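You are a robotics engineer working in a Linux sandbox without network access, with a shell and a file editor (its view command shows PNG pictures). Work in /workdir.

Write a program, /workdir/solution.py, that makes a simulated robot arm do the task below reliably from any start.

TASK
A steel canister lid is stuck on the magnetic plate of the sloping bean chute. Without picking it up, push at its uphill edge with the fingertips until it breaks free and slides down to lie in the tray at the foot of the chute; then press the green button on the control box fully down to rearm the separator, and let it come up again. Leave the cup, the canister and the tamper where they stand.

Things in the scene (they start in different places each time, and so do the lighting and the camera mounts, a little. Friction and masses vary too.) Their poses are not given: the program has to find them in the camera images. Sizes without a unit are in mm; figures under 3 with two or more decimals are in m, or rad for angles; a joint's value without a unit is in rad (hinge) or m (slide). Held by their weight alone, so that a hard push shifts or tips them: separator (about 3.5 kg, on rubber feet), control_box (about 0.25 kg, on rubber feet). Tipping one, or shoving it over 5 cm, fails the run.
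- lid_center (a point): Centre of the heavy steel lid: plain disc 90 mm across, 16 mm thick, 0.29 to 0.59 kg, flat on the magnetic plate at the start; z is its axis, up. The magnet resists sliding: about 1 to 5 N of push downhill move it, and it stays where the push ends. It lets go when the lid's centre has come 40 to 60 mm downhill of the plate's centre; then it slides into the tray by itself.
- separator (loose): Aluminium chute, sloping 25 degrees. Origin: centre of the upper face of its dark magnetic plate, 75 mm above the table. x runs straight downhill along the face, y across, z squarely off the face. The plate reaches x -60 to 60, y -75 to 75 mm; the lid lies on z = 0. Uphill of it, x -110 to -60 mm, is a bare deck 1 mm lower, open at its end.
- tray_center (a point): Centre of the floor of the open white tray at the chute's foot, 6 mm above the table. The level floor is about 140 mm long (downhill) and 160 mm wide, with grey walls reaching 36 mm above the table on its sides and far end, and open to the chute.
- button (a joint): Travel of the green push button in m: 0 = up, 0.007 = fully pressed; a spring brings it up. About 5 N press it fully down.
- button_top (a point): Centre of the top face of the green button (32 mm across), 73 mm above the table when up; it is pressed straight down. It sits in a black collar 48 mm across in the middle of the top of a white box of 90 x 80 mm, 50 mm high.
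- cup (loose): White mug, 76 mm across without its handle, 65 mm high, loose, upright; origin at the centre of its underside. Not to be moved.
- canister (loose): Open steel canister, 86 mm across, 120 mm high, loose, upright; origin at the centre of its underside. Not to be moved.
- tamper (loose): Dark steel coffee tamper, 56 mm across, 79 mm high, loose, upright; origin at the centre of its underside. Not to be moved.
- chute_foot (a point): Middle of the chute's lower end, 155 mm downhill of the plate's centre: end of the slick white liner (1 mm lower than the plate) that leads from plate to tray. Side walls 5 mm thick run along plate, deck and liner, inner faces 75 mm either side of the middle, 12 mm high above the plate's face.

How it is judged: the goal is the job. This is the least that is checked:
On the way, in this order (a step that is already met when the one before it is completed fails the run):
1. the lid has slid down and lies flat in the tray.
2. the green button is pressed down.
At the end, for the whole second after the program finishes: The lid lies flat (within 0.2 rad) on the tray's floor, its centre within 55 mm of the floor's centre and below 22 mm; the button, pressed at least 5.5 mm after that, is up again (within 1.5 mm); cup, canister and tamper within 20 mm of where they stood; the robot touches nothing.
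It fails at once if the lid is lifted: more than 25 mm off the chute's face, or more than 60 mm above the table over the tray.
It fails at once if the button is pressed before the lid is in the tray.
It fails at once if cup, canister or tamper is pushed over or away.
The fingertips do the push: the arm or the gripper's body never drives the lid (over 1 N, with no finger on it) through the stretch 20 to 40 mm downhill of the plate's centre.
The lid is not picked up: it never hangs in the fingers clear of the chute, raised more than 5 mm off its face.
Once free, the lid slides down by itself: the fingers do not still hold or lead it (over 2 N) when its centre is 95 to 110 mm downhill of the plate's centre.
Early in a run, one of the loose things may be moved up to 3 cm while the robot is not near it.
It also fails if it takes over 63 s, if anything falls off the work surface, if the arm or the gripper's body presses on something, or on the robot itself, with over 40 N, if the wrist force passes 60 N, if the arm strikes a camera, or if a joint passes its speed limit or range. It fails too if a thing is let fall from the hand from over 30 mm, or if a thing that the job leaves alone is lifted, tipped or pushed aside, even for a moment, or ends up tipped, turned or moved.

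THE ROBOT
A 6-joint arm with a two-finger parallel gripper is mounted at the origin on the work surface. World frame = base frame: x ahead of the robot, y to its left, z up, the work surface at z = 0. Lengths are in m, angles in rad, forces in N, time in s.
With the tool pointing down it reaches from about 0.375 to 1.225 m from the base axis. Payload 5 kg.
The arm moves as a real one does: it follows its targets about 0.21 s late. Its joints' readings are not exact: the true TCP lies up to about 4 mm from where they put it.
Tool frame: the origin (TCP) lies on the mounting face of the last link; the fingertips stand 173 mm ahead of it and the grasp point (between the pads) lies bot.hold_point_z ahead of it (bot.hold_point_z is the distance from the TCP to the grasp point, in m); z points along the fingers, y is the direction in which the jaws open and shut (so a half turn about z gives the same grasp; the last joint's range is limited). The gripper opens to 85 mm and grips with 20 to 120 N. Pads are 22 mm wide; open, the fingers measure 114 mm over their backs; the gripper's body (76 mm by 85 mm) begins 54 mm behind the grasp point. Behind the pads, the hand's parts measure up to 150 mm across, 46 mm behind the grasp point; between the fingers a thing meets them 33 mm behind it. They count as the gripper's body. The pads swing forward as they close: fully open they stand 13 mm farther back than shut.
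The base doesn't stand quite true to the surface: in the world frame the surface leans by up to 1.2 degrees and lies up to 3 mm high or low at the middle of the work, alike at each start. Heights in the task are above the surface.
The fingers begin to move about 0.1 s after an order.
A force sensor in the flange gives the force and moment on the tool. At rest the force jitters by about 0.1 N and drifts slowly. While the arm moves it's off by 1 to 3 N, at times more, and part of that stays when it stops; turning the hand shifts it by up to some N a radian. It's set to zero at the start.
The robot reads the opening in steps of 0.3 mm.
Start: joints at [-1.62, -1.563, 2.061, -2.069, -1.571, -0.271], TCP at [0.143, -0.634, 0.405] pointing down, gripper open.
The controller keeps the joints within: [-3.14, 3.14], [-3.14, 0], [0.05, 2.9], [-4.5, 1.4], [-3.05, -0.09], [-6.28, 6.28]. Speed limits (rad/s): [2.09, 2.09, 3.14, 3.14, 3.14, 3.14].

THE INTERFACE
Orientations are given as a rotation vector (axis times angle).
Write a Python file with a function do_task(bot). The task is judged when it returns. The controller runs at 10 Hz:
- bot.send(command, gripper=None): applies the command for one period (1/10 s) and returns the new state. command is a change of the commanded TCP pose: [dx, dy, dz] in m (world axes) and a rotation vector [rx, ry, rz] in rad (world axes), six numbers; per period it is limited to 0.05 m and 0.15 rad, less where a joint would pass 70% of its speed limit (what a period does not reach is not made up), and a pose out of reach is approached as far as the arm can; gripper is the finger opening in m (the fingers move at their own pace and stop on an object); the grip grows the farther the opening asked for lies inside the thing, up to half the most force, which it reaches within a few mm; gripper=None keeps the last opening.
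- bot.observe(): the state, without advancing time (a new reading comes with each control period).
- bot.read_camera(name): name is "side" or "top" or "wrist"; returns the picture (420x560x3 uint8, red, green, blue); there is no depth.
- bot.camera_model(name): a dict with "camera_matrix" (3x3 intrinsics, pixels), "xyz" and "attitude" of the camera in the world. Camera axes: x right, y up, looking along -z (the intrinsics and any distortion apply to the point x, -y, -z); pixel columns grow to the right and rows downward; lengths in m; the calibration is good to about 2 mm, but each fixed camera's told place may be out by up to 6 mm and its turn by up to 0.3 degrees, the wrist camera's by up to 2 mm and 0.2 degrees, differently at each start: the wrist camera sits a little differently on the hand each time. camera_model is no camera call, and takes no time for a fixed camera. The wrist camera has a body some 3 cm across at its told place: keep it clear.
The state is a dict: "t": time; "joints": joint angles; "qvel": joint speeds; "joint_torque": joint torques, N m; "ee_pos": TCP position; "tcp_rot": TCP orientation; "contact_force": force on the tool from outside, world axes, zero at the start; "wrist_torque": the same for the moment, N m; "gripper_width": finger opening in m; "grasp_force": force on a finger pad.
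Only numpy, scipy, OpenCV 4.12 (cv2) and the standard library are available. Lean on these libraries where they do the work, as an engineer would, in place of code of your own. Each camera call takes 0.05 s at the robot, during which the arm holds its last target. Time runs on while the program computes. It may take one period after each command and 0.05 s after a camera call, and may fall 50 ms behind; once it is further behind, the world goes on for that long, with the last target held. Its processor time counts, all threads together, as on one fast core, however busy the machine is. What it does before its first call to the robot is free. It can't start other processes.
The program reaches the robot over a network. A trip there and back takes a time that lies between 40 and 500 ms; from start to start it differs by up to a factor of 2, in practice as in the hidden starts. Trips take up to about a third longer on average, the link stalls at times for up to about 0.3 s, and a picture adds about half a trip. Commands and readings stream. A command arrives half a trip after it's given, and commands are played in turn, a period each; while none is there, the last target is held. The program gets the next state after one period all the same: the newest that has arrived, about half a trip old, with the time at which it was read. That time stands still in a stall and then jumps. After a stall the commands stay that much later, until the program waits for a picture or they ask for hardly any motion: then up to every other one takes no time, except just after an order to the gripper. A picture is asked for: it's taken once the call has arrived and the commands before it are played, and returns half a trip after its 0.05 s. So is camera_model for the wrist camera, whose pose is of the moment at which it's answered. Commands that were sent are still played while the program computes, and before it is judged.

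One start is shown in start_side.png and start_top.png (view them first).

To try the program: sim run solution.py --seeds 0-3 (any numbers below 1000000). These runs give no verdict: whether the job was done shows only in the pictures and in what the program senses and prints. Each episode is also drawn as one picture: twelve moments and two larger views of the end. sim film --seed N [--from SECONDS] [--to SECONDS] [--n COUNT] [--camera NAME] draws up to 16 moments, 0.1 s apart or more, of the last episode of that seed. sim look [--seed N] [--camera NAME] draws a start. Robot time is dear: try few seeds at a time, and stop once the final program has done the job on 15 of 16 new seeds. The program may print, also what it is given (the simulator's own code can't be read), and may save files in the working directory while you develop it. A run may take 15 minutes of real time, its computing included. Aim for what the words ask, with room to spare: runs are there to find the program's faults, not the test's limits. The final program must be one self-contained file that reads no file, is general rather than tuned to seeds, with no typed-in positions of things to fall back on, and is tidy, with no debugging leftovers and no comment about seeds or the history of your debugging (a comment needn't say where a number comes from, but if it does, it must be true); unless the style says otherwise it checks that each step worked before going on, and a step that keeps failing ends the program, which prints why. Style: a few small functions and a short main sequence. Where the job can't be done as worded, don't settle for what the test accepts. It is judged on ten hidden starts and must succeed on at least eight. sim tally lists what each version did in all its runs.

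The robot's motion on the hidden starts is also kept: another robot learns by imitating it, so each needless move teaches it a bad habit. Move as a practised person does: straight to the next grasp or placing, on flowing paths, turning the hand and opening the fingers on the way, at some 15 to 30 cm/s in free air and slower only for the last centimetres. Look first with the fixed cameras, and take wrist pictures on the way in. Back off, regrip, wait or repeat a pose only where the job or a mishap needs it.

View /workdir/start_side.png

View /workdir/start_top.png

```bash
cd /workdir; ls -la; sim --help; sim run --help; sim look --help; sim film --help; nproc; python3 -c "import cv2,scipy;print(cv2.__version__,scipy.__version__)"
```

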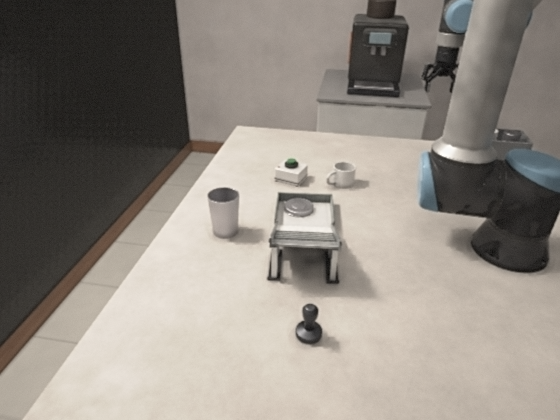

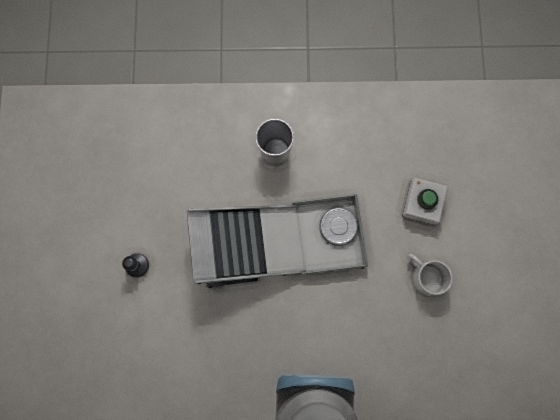

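```text
total 560
drwxr-xr-x  3 agent agent   4096 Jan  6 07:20 .
drwxr-xr-x 23 root  root    4096 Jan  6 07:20 ..
drwxr-xr-x  2 agent agent   4096 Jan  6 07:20 pics
-rw-r--r--  1 agent agent 282759 Jan  1  1970 start_side.png
-rw-r--r--  1 agent agent 270465 Jan  1  1970 start_top.png
usage: sim [-h] {run,look,film,tally} ...

positional arguments:
  {run,look,film,tally}

options:
  -h, --help            show this help message and exit
usage: sim run [-h] [--seeds SEEDS] [--film] program

positional arguments:
  program

options:
  -h, --help     show this help message and exit
  --seeds SEEDS
  --film
usage: sim look [-h] [--seed SEED] [--camera CAMERA]

options:
  -h, --help       show this help message and exit
  --seed SEED
  --camera CAMERA
usage: sim film [-h] [--seed SEED] [--from START] [--to STOP] [--n N]
                [--camera CAMERA]

options:
  -h, --help       show this help message and exit
  --seed SEED
  --from START
  --to STOP
  --n N
  --camera CAMERA
4
4.12.0 1.16.1
```

```bash
cd /workdir; ls pics; for s in 0 1 2 3; do for c in top side; do sim look --seed $s --camera $c; done; done; sim look --seed 0 --camera wrist; ls pics; sim tally
```

```text
picture: /workdir/pics/look_1.png
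picture: /workdir/pics/look_2.png
picture: /workdir/pics/look_3.png
picture: /workdir/pics/look_4.png
picture: /workdir/pics/look_5.png
picture: /workdir/pics/look_6.png
picture: /workdir/pics/look_7.png
picture: /workdir/pics/look_8.png
picture: /workdir/pics/look_9.png
look_1.png
look_2.png
look_3.png
look_4.png
look_5.png
look_6.png
look_7.png
look_8.png
look_9.png
no runs yet
```

```bash
cd /workdir; python3 -c "
import cv2,numpy as np
im=[cv2.imread(f'pics/look_{i}.png') for i in range(1,10)]
print([i.shape for i in im])
cv2.imwrite('m.png',np.vstack([np.hstack(im[2*i:2*i+2]) for i in range(4)]))
"
```

View /workdir/m.png

View /workdir/pics/look_9.png

```text
[(420, 560, 3), (420, 560, 3), (420, 560, 3), (420, 560, 3), (420, 560, 3), (420, 560, 3), (420, 560, 3), (420, 560, 3), (420, 560, 3)]
```

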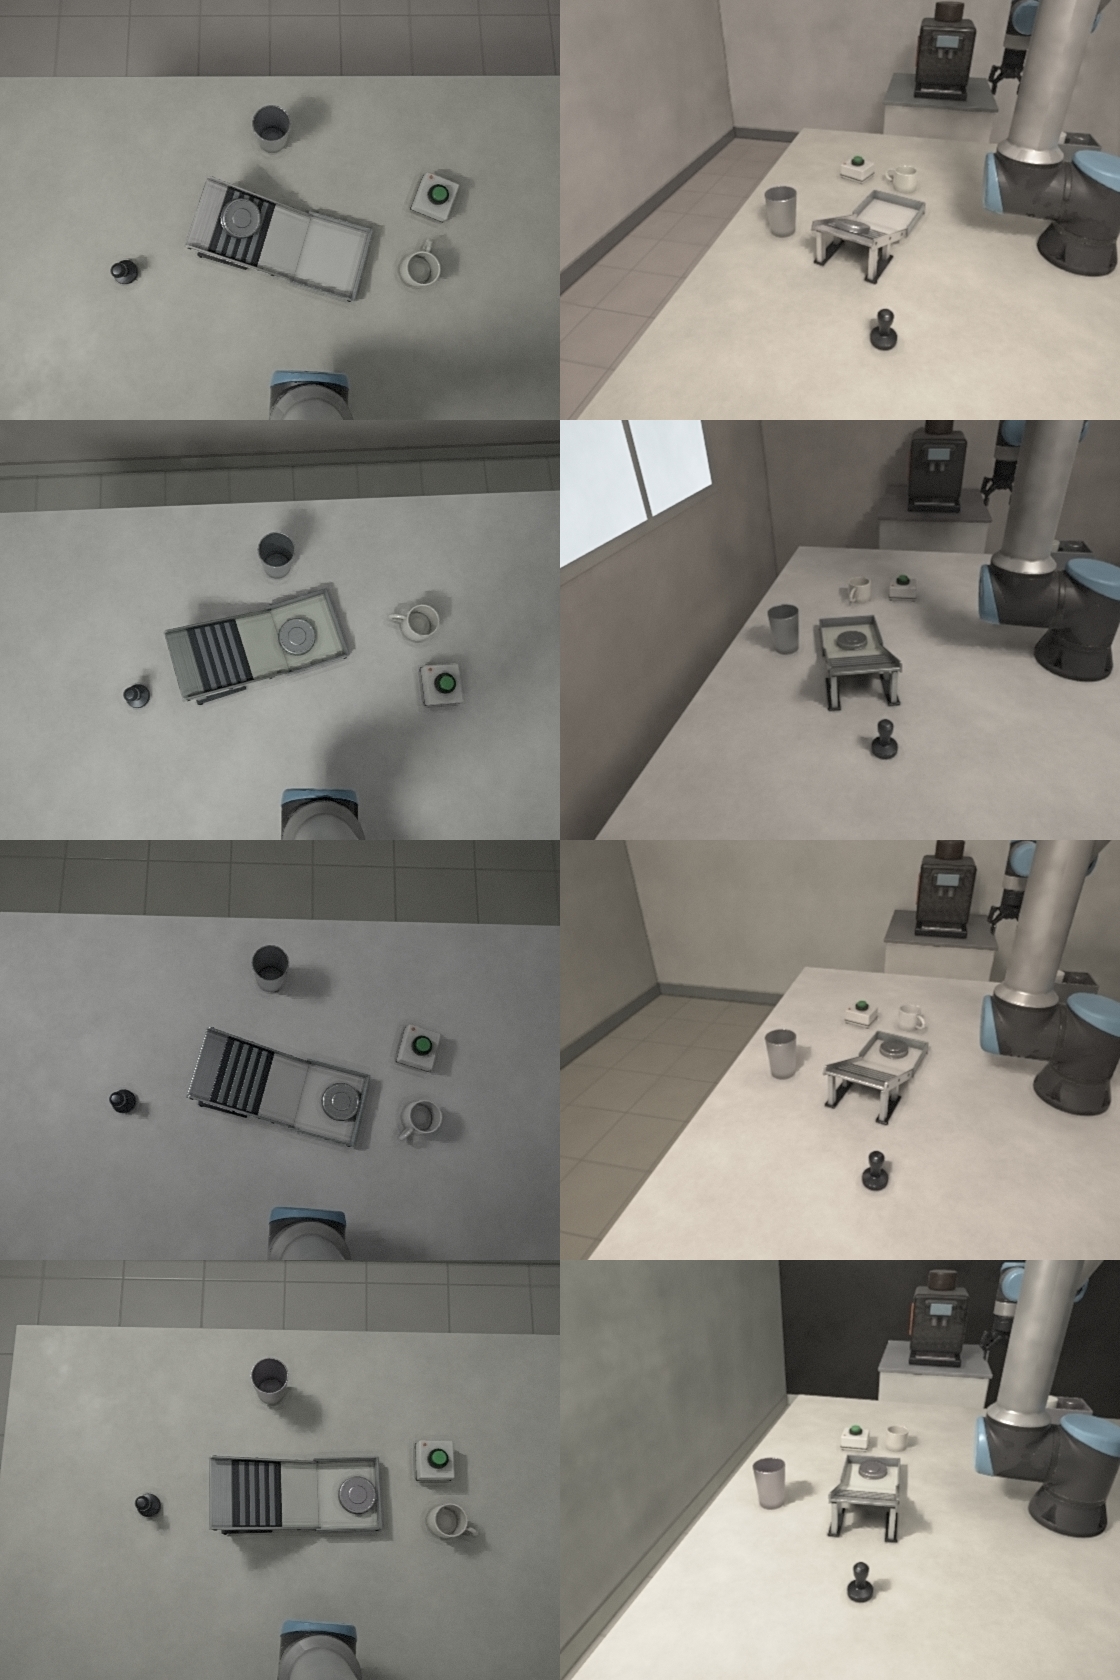

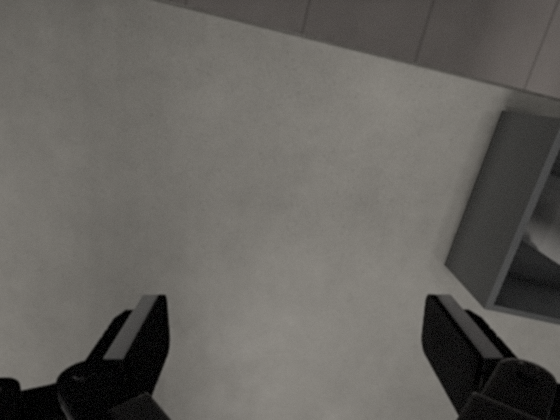

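```bash
cd /workdir; mkdir -p d; cat > probe.py <<'E'
import numpy as np, cv2, pickle, time, os
def do_task(bot):
    out={}
    s=bot.observe(); print(s, bot.hold_point_z)
    for n in ("top","side","wrist"):
        out[n]=(bot.read_camera(n),bot.camera_model(n)); print(n,out[n][1],bot.observe()['t'])
    for i in range(15): s=bot.send([0]*6)
    out['top2']=(bot.read_camera('top'),bot.camera_model('top'))
    out['s']=s
    k=len(os.listdir('/workdir/d'))
    pickle.dump(out,open(f'/workdir/d/p{time.time_ns()}.pkl','wb'))
E
sim run probe.py --seeds 0-3; ls d pics
```

```text
seed 0: ran (3.78 s)
  peaks (forces smoothed over 0.04 s; joint_speed as a share of its limit): {'wrist_N': 0.04, 'joint_speed': 0.0}
  printed:
    {'t': 0.0, 'joints': array([-1.62000226, -1.56330094,  2.06120382, -2.06879922, -1.57080017,
           -0.27100551]), 'qvel': array([ 0.00072735, -0.00058546, -0.00115163, -0.00117952, -0.0006499 ,
            0.00015693]), 'joint_torque': array([ 7.28187313e-01, -4.29514645e+01, -4.12459232e+01, -4.13904766e+00,
            3.17596961e-03,  1.52165964e-02]), 'ee_pos': array([ 0.14298475, -0.63407924,  0.40474427]), 'tcp_rot': array([ 2.45358260e+00, -1.96189020e+00,  8.70549362e-05]), 'contact_force': array([0., 0., 0.]), 'wrist_torque': array([-3.95879187e-05, -5.57014664e-04,  3.36943963e-04]), 'grasp_force': 0.0, 'gripper_width': 0.085428} 0.1547
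    top {'camera_matrix': array([[550.78834937,   0.        , 282.69011058],
           [  0.        , 550.78834937, 199.48204869],
           [  0.        ,   0.        ,   1.        ]]), 'xyz': array([0.39569441, 0.05519323, 1.28758753]), 'attitude': array([ 0.13571204, -0.15850771, -1.57167389])} 0.15
    side {'camera_matrix': array([[425.1921693 ,   0.        , 279.98861206],
           [  0.        , 425.1921693 , 206.17971355],
           [  0.        ,   0.        ,   1.        ]]), 'xyz': array([0.44923353, 1.01270616, 0.66018085]), 'attitude': array([ 0.1094253 , -1.47510353, -2.56429712])} 0.375
    wrist {'camera_matrix': array([[432.44006294,   0.        , 275.38070101],
           [  0.        , 432.44006294, 214.83367704],
           [  0.        ,   0.        ,   1.        ]]), 'xyz': array([ 0.16491964, -0.70432565,  0.37361198]), 'attitude': array([-0.04779705,  0.43045182, -2.89123542])} 0.6917
seed 1: ran (3.58 s)
  peaks (forces smoothed over 0.04 s; joint_speed as a share of its limit): {'wrist_N': 0.04, 'joint_speed': 0.0}
  printed:
    {'t': 0.0, 'joints': array([-1.61999968, -1.56329858,  2.06120022, -2.06880179, -1.57079944,
           -0.27099868]), 'qvel': array([-0.00037085,  0.00018869, -0.0009174 , -0.00058467,  0.00240605,
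            0.0015426 ]), 'joint_torque': array([ 7.36373229e-01, -4.30009647e+01, -4.12272401e+01, -4.13344170e+00,
            4.48895713e-02,  3.52698496e-02]), 'ee_pos': array([ 0.14298636, -0.6340811 ,  0.40474533]), 'tcp_rot': array([ 2.45357636e+00, -1.96189375e+00,  9.14795992e-05]), 'contact_force': array([0., 0., 0.]), 'wrist_torque': array([0.00645612, 0.00430383, 0.00243274]), 'grasp_force': 0.0, 'gripper_width': 0.085428} 0.1547
    top {'camera_matrix': array([[550.78834937,   0.        , 282.69011058],
           [  0.        , 550.78834937, 199.48204869],
           [  0.        ,   0.        ,   1.        ]]), 'xyz': array([0.37833628, 0.06602662, 1.30863677]), 'attitude': array([ 0.14814176, -0.15966209, -1.60516104])} 0.125
    side {'camera_matrix': array([[425.1921693 ,   0.        , 279.98861206],
           [  0.        , 425.1921693 , 206.17971355],
           [  0.        ,   0.        ,   1.        ]]), 'xyz': array([0.44890088, 1.02721261, 0.67442326]), 'attitude': array([ 0.13794775, -1.47934925, -2.60638939])} 0.3
    wrist {'camera_matrix': array([[432.44006294,   0.        , 275.38070101],
           [  0.        , 432.44006294, 214.83367704],
           [  0.        ,   0.        ,   1.        ]]), 'xyz': array([ 0.16492043, -0.70432554,  0.37361155]), 'attitude': array([-0.04779691,  0.43045178, -2.8912356 ])} 0.5583
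seed 2: ran (4.08 s)
  peaks (forces smoothed over 0.04 s; joint_speed as a share of its limit): {'wrist_N': 0.04, 'joint_speed': 0.0}
  printed:
    {'t': 0.0, 'joints': array([-1.6199962 , -1.56329849,  2.06120188, -2.06879946, -1.57080225,
           -0.27099661]), 'qvel': array([-5.68887766e-04, -8.02830588e-04,  1.44861227e-03,  5.44135161e-05,
            1.63654662e-03, -1.01080164e-03]), 'joint_torque': array([ 7.28322922e-01, -4.30342393e+01, -4.12473984e+01, -4.13980019e+00,
            6.60121591e-03, -2.70744395e-02]), 'ee_pos': array([ 0.14298828, -0.63407969,  0.40474397]), 'tcp_rot': array([ 2.45357904e+00, -1.96189307e+00,  8.41574403e-05]), 'contact_force': array([0., 0., 0.]), 'wrist_torque': array([-9.91087161e-05,  9.37932704e-04,  7.07288911e-04]), 'grasp_force': 0.0, 'gripper_width': 0.085428} 0.1547
    top {'camera_matrix': array([[550.78834937,   0.        , 282.69011058],
           [  0.        , 550.78834937, 199.48204869],
           [  0.        ,   0.        ,   1.        ]]), 'xyz': array([0.38980194, 0.0830459 , 1.31365531]), 'attitude': array([ 0.12015587, -0.17820065, -1.54723087])} 0.25
    side {'camera_matrix': array([[425.1921693 ,   0.        , 279.98861206],
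           [  0.        , 425.1921693 , 206.17971355],
           [  0.        ,   0.        ,   1.        ]]), 'xyz': array([0.44532706, 1.03141325, 0.69615518]), 'attitude': array([ 0.1296886 , -1.45457478, -2.57685819])} 0.5
    wrist {'camera_matrix': array([[432.44006294,   0.        , 275.38070101],
           [  0.        , 432.44006294, 214.83367704],
           [  0.        ,   0.        ,   1.        ]]), 'xyz': array([ 0.1649185 , -0.70432589,  0.37361241]), 'attitude': array([-0.04779703,  0.43045181, -2.89123562])} 0.925
seed 3: ran (3.68 s)
  peaks (forces smoothed over 0.04 s; joint_speed as a share of its limit): {'wrist_N': 0.04, 'joint_speed': 0.0}
  printed:
    {'t': 0.0, 'joints': array([-1.6199987 , -1.56329895,  2.06119931, -2.06879976, -1.57079597,
           -0.27100004]), 'qvel': array([-0.00083042,  0.00070221,  0.00061252,  0.00037054,  0.00036055,
           -0.00063786]), 'joint_torque': array([ 6.96728620e-01, -4.30901439e+01, -4.12559026e+01, -4.09745000e+00,
            2.44143642e-02, -5.29622310e-03]), 'ee_pos': array([ 0.14298738, -0.63408102,  0.40474589]), 'tcp_rot': array([ 2.45358071e+00, -1.96189254e+00,  9.52212453e-05]), 'contact_force': array([0., 0., 0.]), 'wrist_torque': array([-0.00508254,  0.00079607,  0.00387455]), 'grasp_force': 0.0, 'gripper_width': 0.085428} 0.1547
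    top {'camera_matrix': array([[550.78834937,   0.        , 282.69011058],
           [  0.        , 550.78834937, 199.48204869],
           [  0.        ,   0.        ,   1.        ]]), 'xyz': array([0.40283847, 0.06625965, 1.31468214]), 'attitude': array([ 0.12305516, -0.13068964, -1.54344983])} 0.1417
    side {'camera_matrix': array([[425.1921693 ,   0.        , 279.98861206],
           [  0.        , 425.1921693 , 206.17971355],
           [  0.        ,   0.        ,   1.        ]]), 'xyz': array([0.42878432, 1.03656819, 0.66072447]), 'attitude': array([ 0.11999057, -1.51510619, -2.55265718])} 0.3167
    wrist {'camera_matrix': array([[432.44006294,   0.        , 275.38070101],
           [  0.        , 432.44006294, 214.83367704],
           [  0.        ,   0.        ,   1.        ]]), 'xyz': array([ 0.16491917, -0.70432596,  0.37361159]), 'attitude': array([-0.04779689,  0.43045171, -2.89123577])} 0.625
seed 0 drawn, picture: /workdir/pics/film_4_0.png
seed 1 drawn, picture: /workdir/pics/film_4_1.png
seed 2 drawn, picture: /workdir/pics/film_4_2.png
seed 3 drawn, picture: /workdir/pics/film_4_3.png
4 run
d:
p1799220099068481213.pkl
p1799220099176647331.pkl
p1799220099186452428.pkl
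p1799220099340460268.pkl

pics:
film_4_0.png
film_4_1.png
film_4_2.png
film_4_3.png
look_1.png
look_2.png
look_3.png
look_4.png
look_5.png
look_6.png
look_7.png
look_8.png
look_9.png
```

```bash
cd /workdir; python3 -c "
import cv2,numpy as np,pickle,glob
R=[]
for f in sorted(glob.glob('d/p*')):
    o=pickle.load(open(f,'rb')); print(o['top'][1]['xyz']); R.append(np.hstack([o['top'][0],o['side'][0],o['top2'][0]]))
cv2.imwrite('m.png',np.vstack(R)[...,::-1])
"
```

View /workdir/m.png

View /workdir/pics/film_4_1.png

```text
[0.40283847 0.06625965 1.31468214]
[0.37833628 0.06602662 1.30863677]
[0.39569441 0.05519323 1.28758753]
[0.38980194 0.0830459  1.31365531]
```

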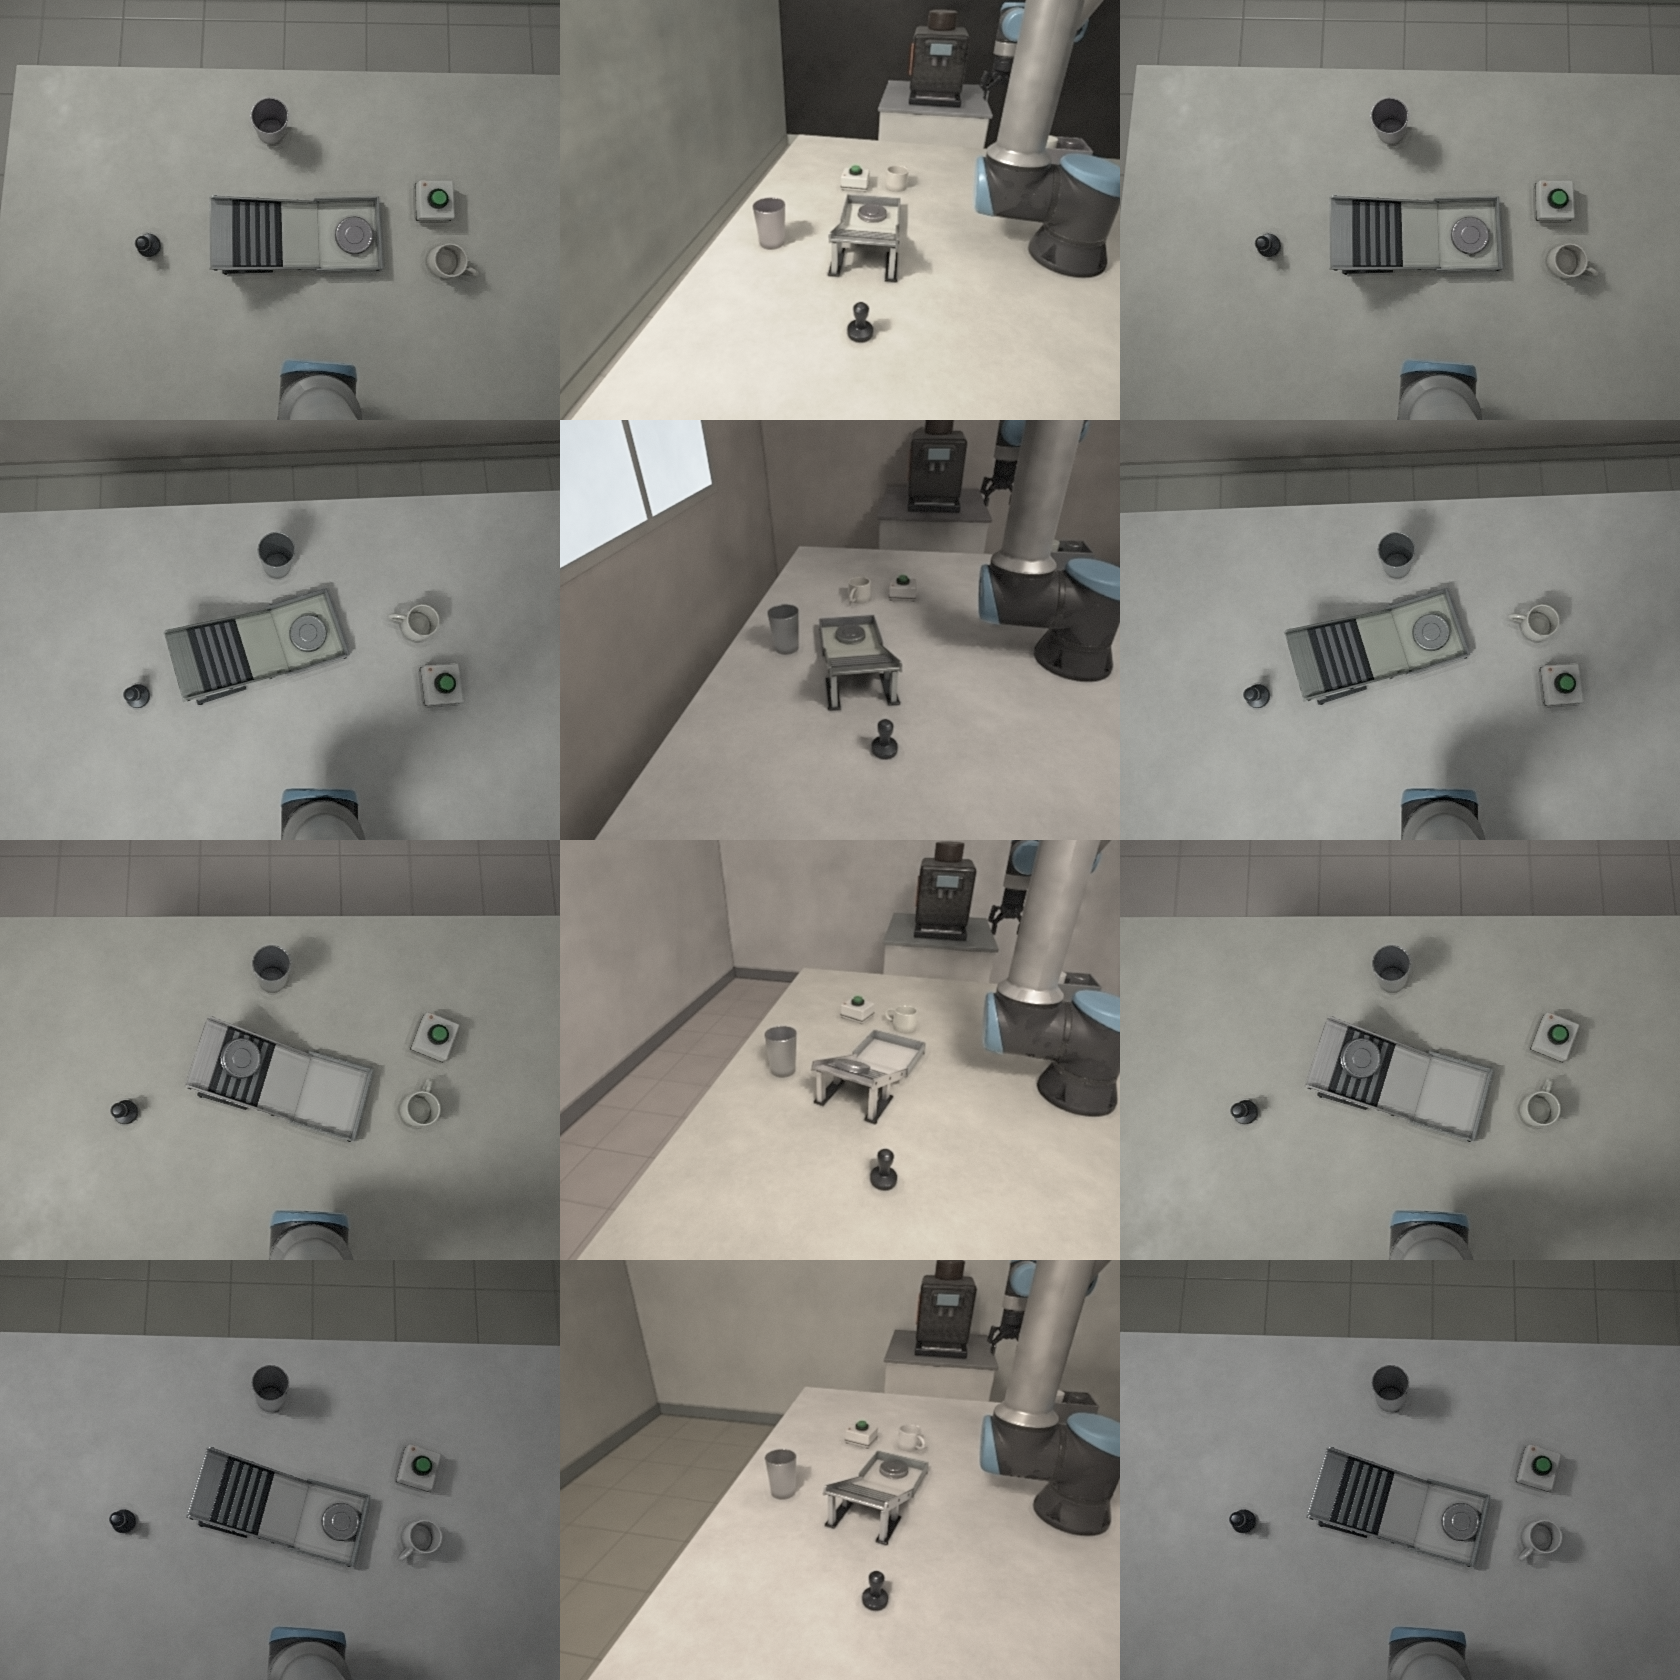

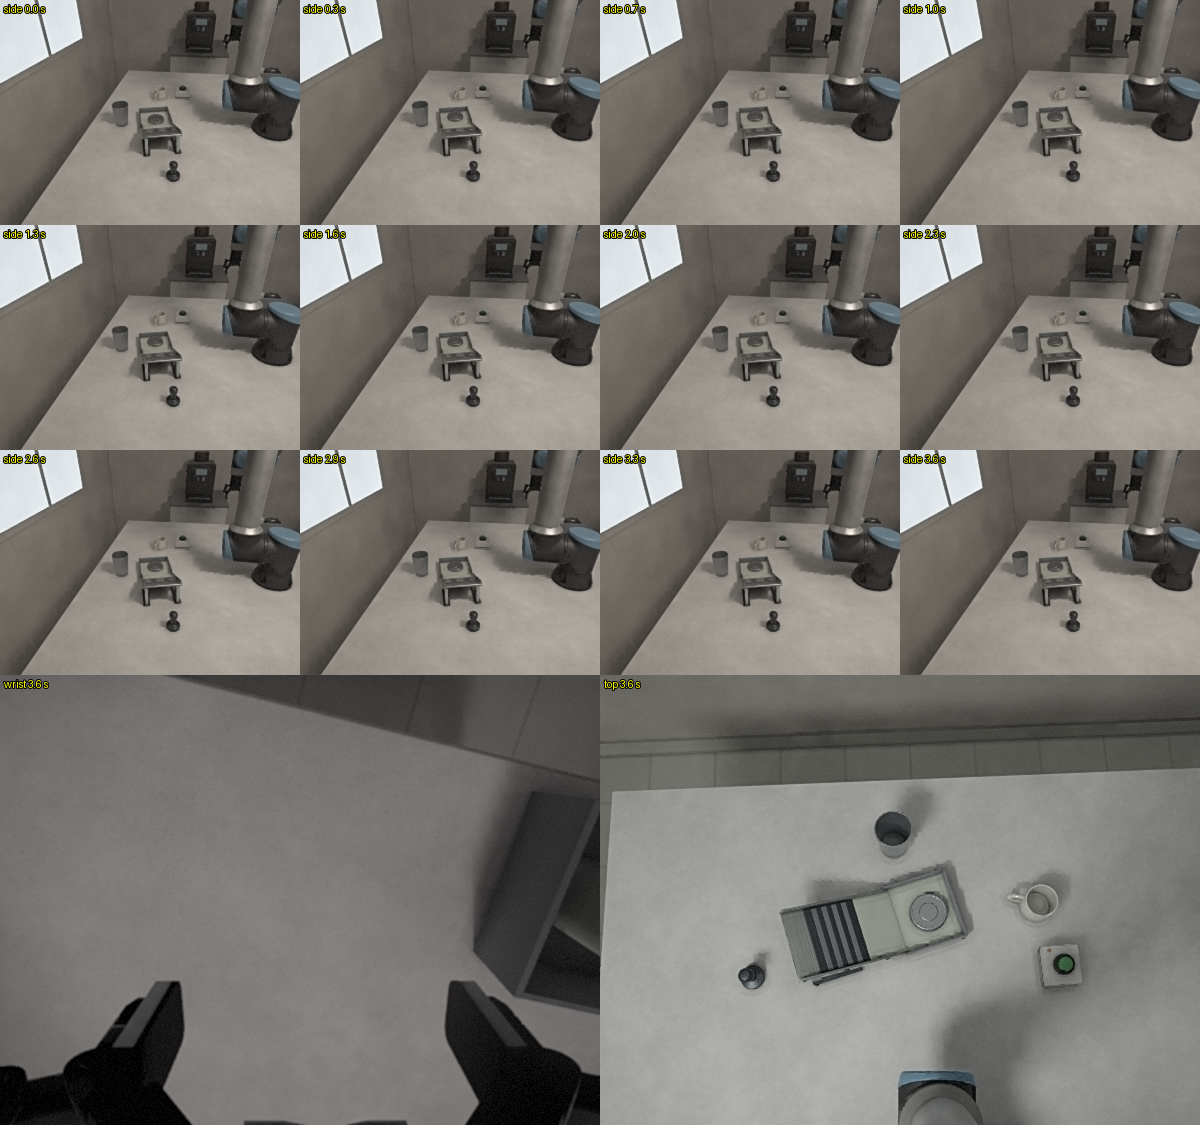

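```bash
cd /workdir; mkdir -p L; time (for s in $(seq 4 43); do p=$(sim look --seed $s --camera top | sed 's/picture: //'); cp $p L/top_$s.png; done); python3 -c "
import cv2,numpy as np
im=[]
for s in range(4,44):
    a=cv2.imread(f'L/top_{s}.png')[80:350,90:510].copy(); cv2.putText(a,str(s),(5,25),0,.8,(0,0,255),2); im.append(cv2.resize(a,None,fx=.8,fy=.8,interpolation=cv2.INTER_AREA))
cv2.imwrite('m.png',np.vstack([np.hstack(im[5*i:5*i+5]) for i in range(8)]))
"; sim tally
```

View /workdir/m.png

```text
version 1, probe.py: 4 runs, on seeds 0-3; peak wrist force 0 N, highest fall 0 mm, largest shift of a thing to be left alone 0 mm
The program as it stands hasn't run.

real	0m55.481s
user	0m1.203s
sys	0m0.289s
```

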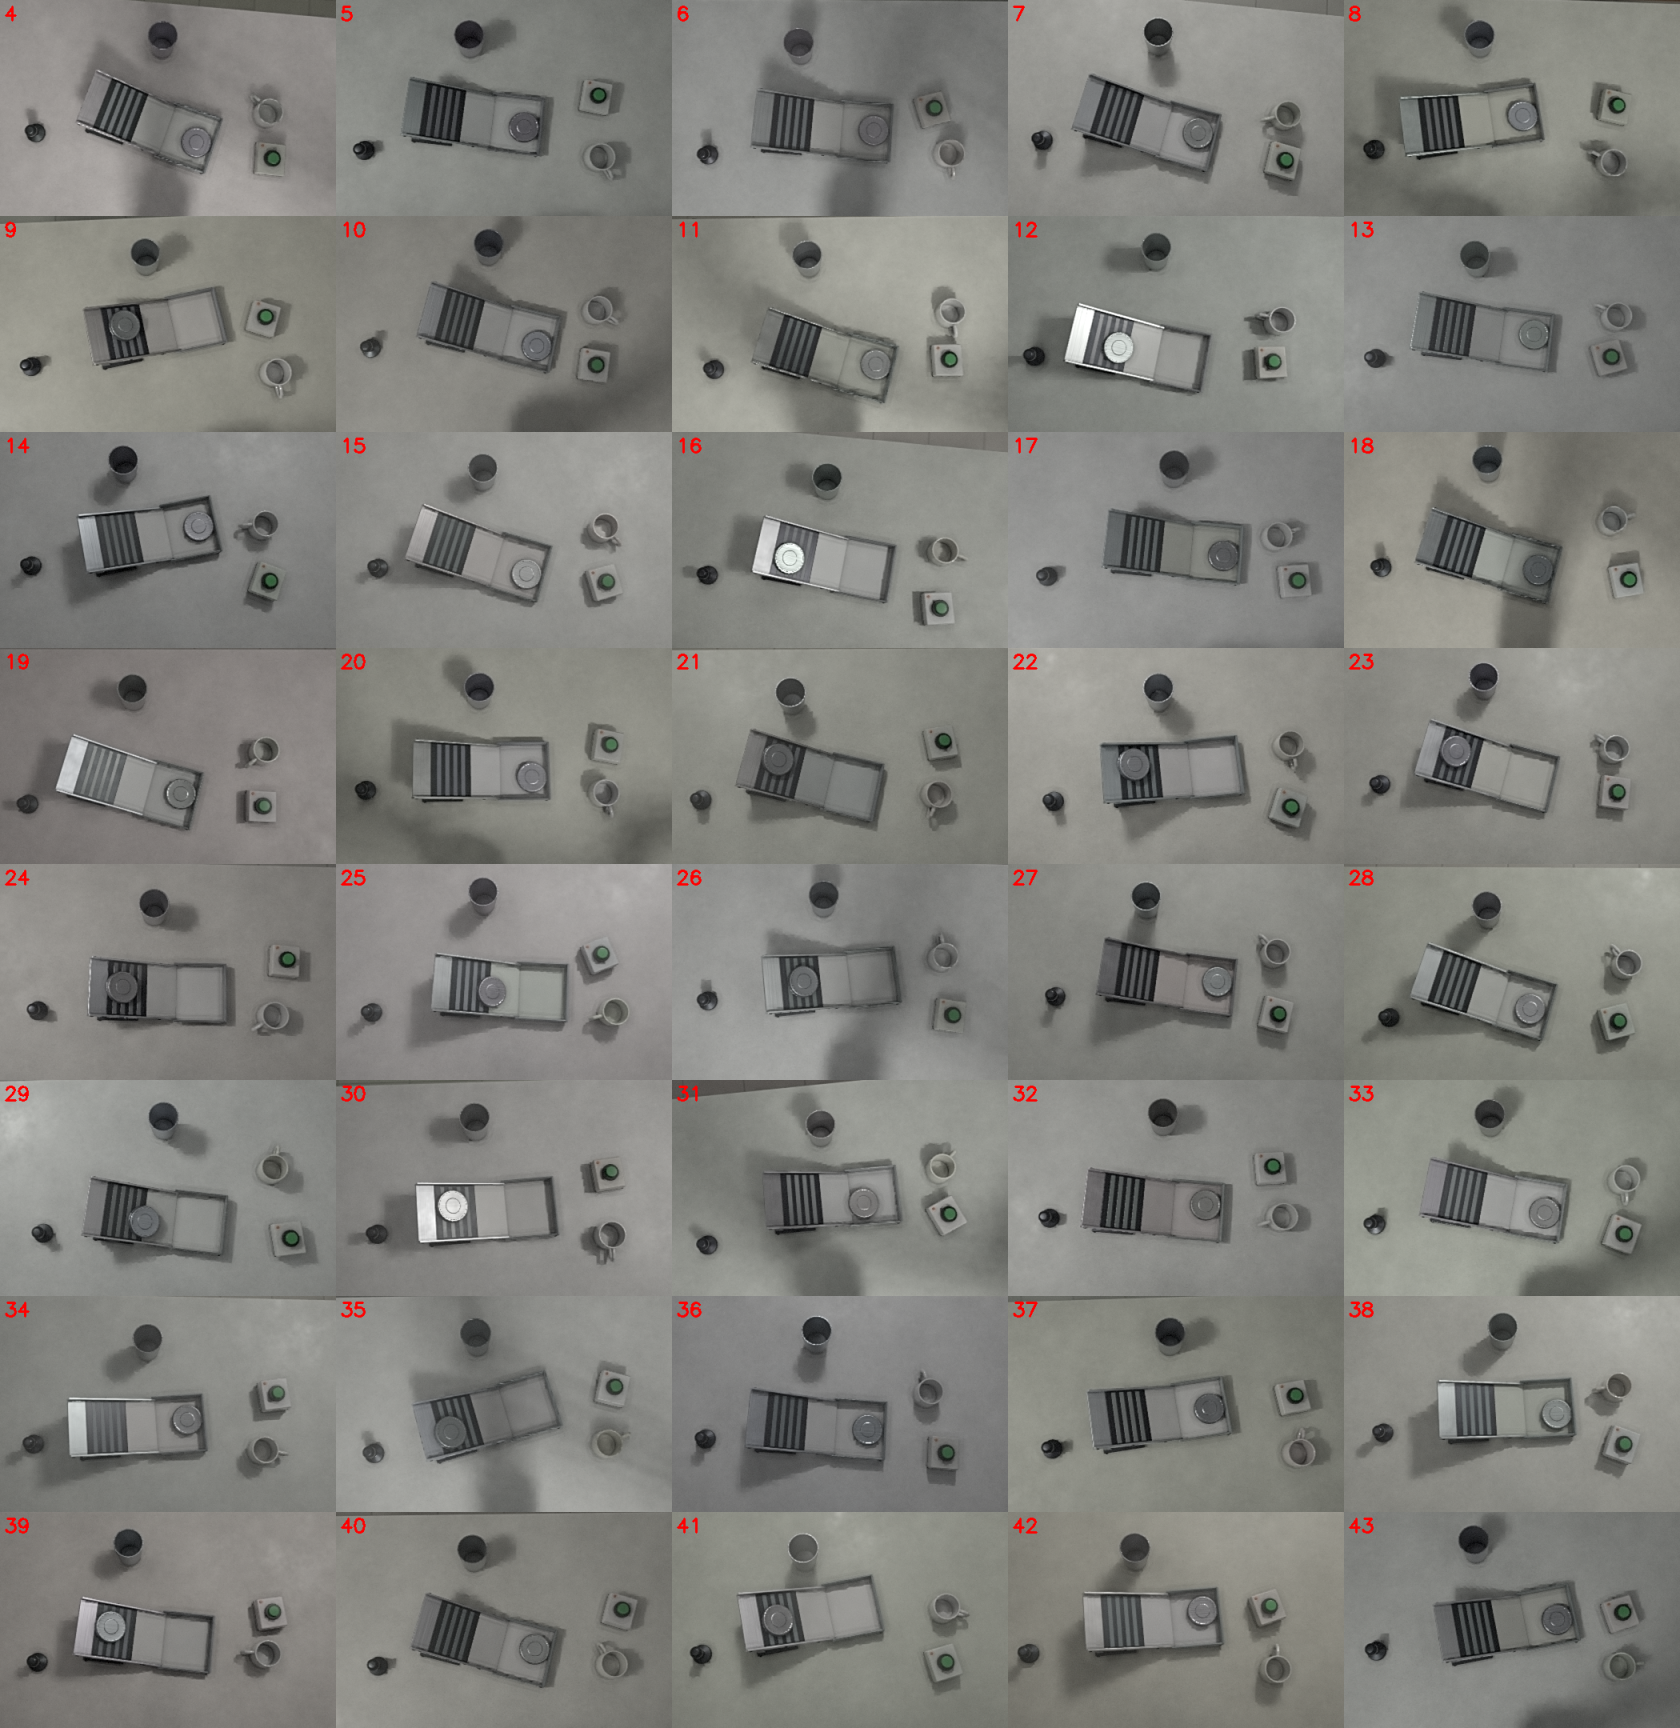

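```bash
cd /workdir; cat > rect.py <<'E'
import cv2,numpy as np,pickle,glob
from scipy.spatial.transform import Rotation as Rot
def proj(m,P):
    q=(P-m['xyz'])@Rot.from_rotvec(m['attitude']).as_matrix()*[1,-1,-1]
    q=q@m['camera_matrix'].T; return q[...,:2]/q[...,2:]
R=[]
for f in sorted(glob.glob('d/p*')):
    o=pickle.load(open(f,'rb')); im,m=o['top2']
    X,Y=np.meshgrid(np.arange(.8,.35,-.0007),np.arange(.3,-.45,-.0007),indexing='ij')
    uv=proj(m,np.stack([X,Y,X*0+.075],-1)).astype('f4')
    R.append(cv2.remap(im,uv,None,cv2.INTER_CUBIC))
cv2.imwrite('m.png',np.vstack([np.hstack(R[:2]),np.hstack(R[2:])])[...,::-1])
E
python3 rect.py
```

View /workdir/m.png

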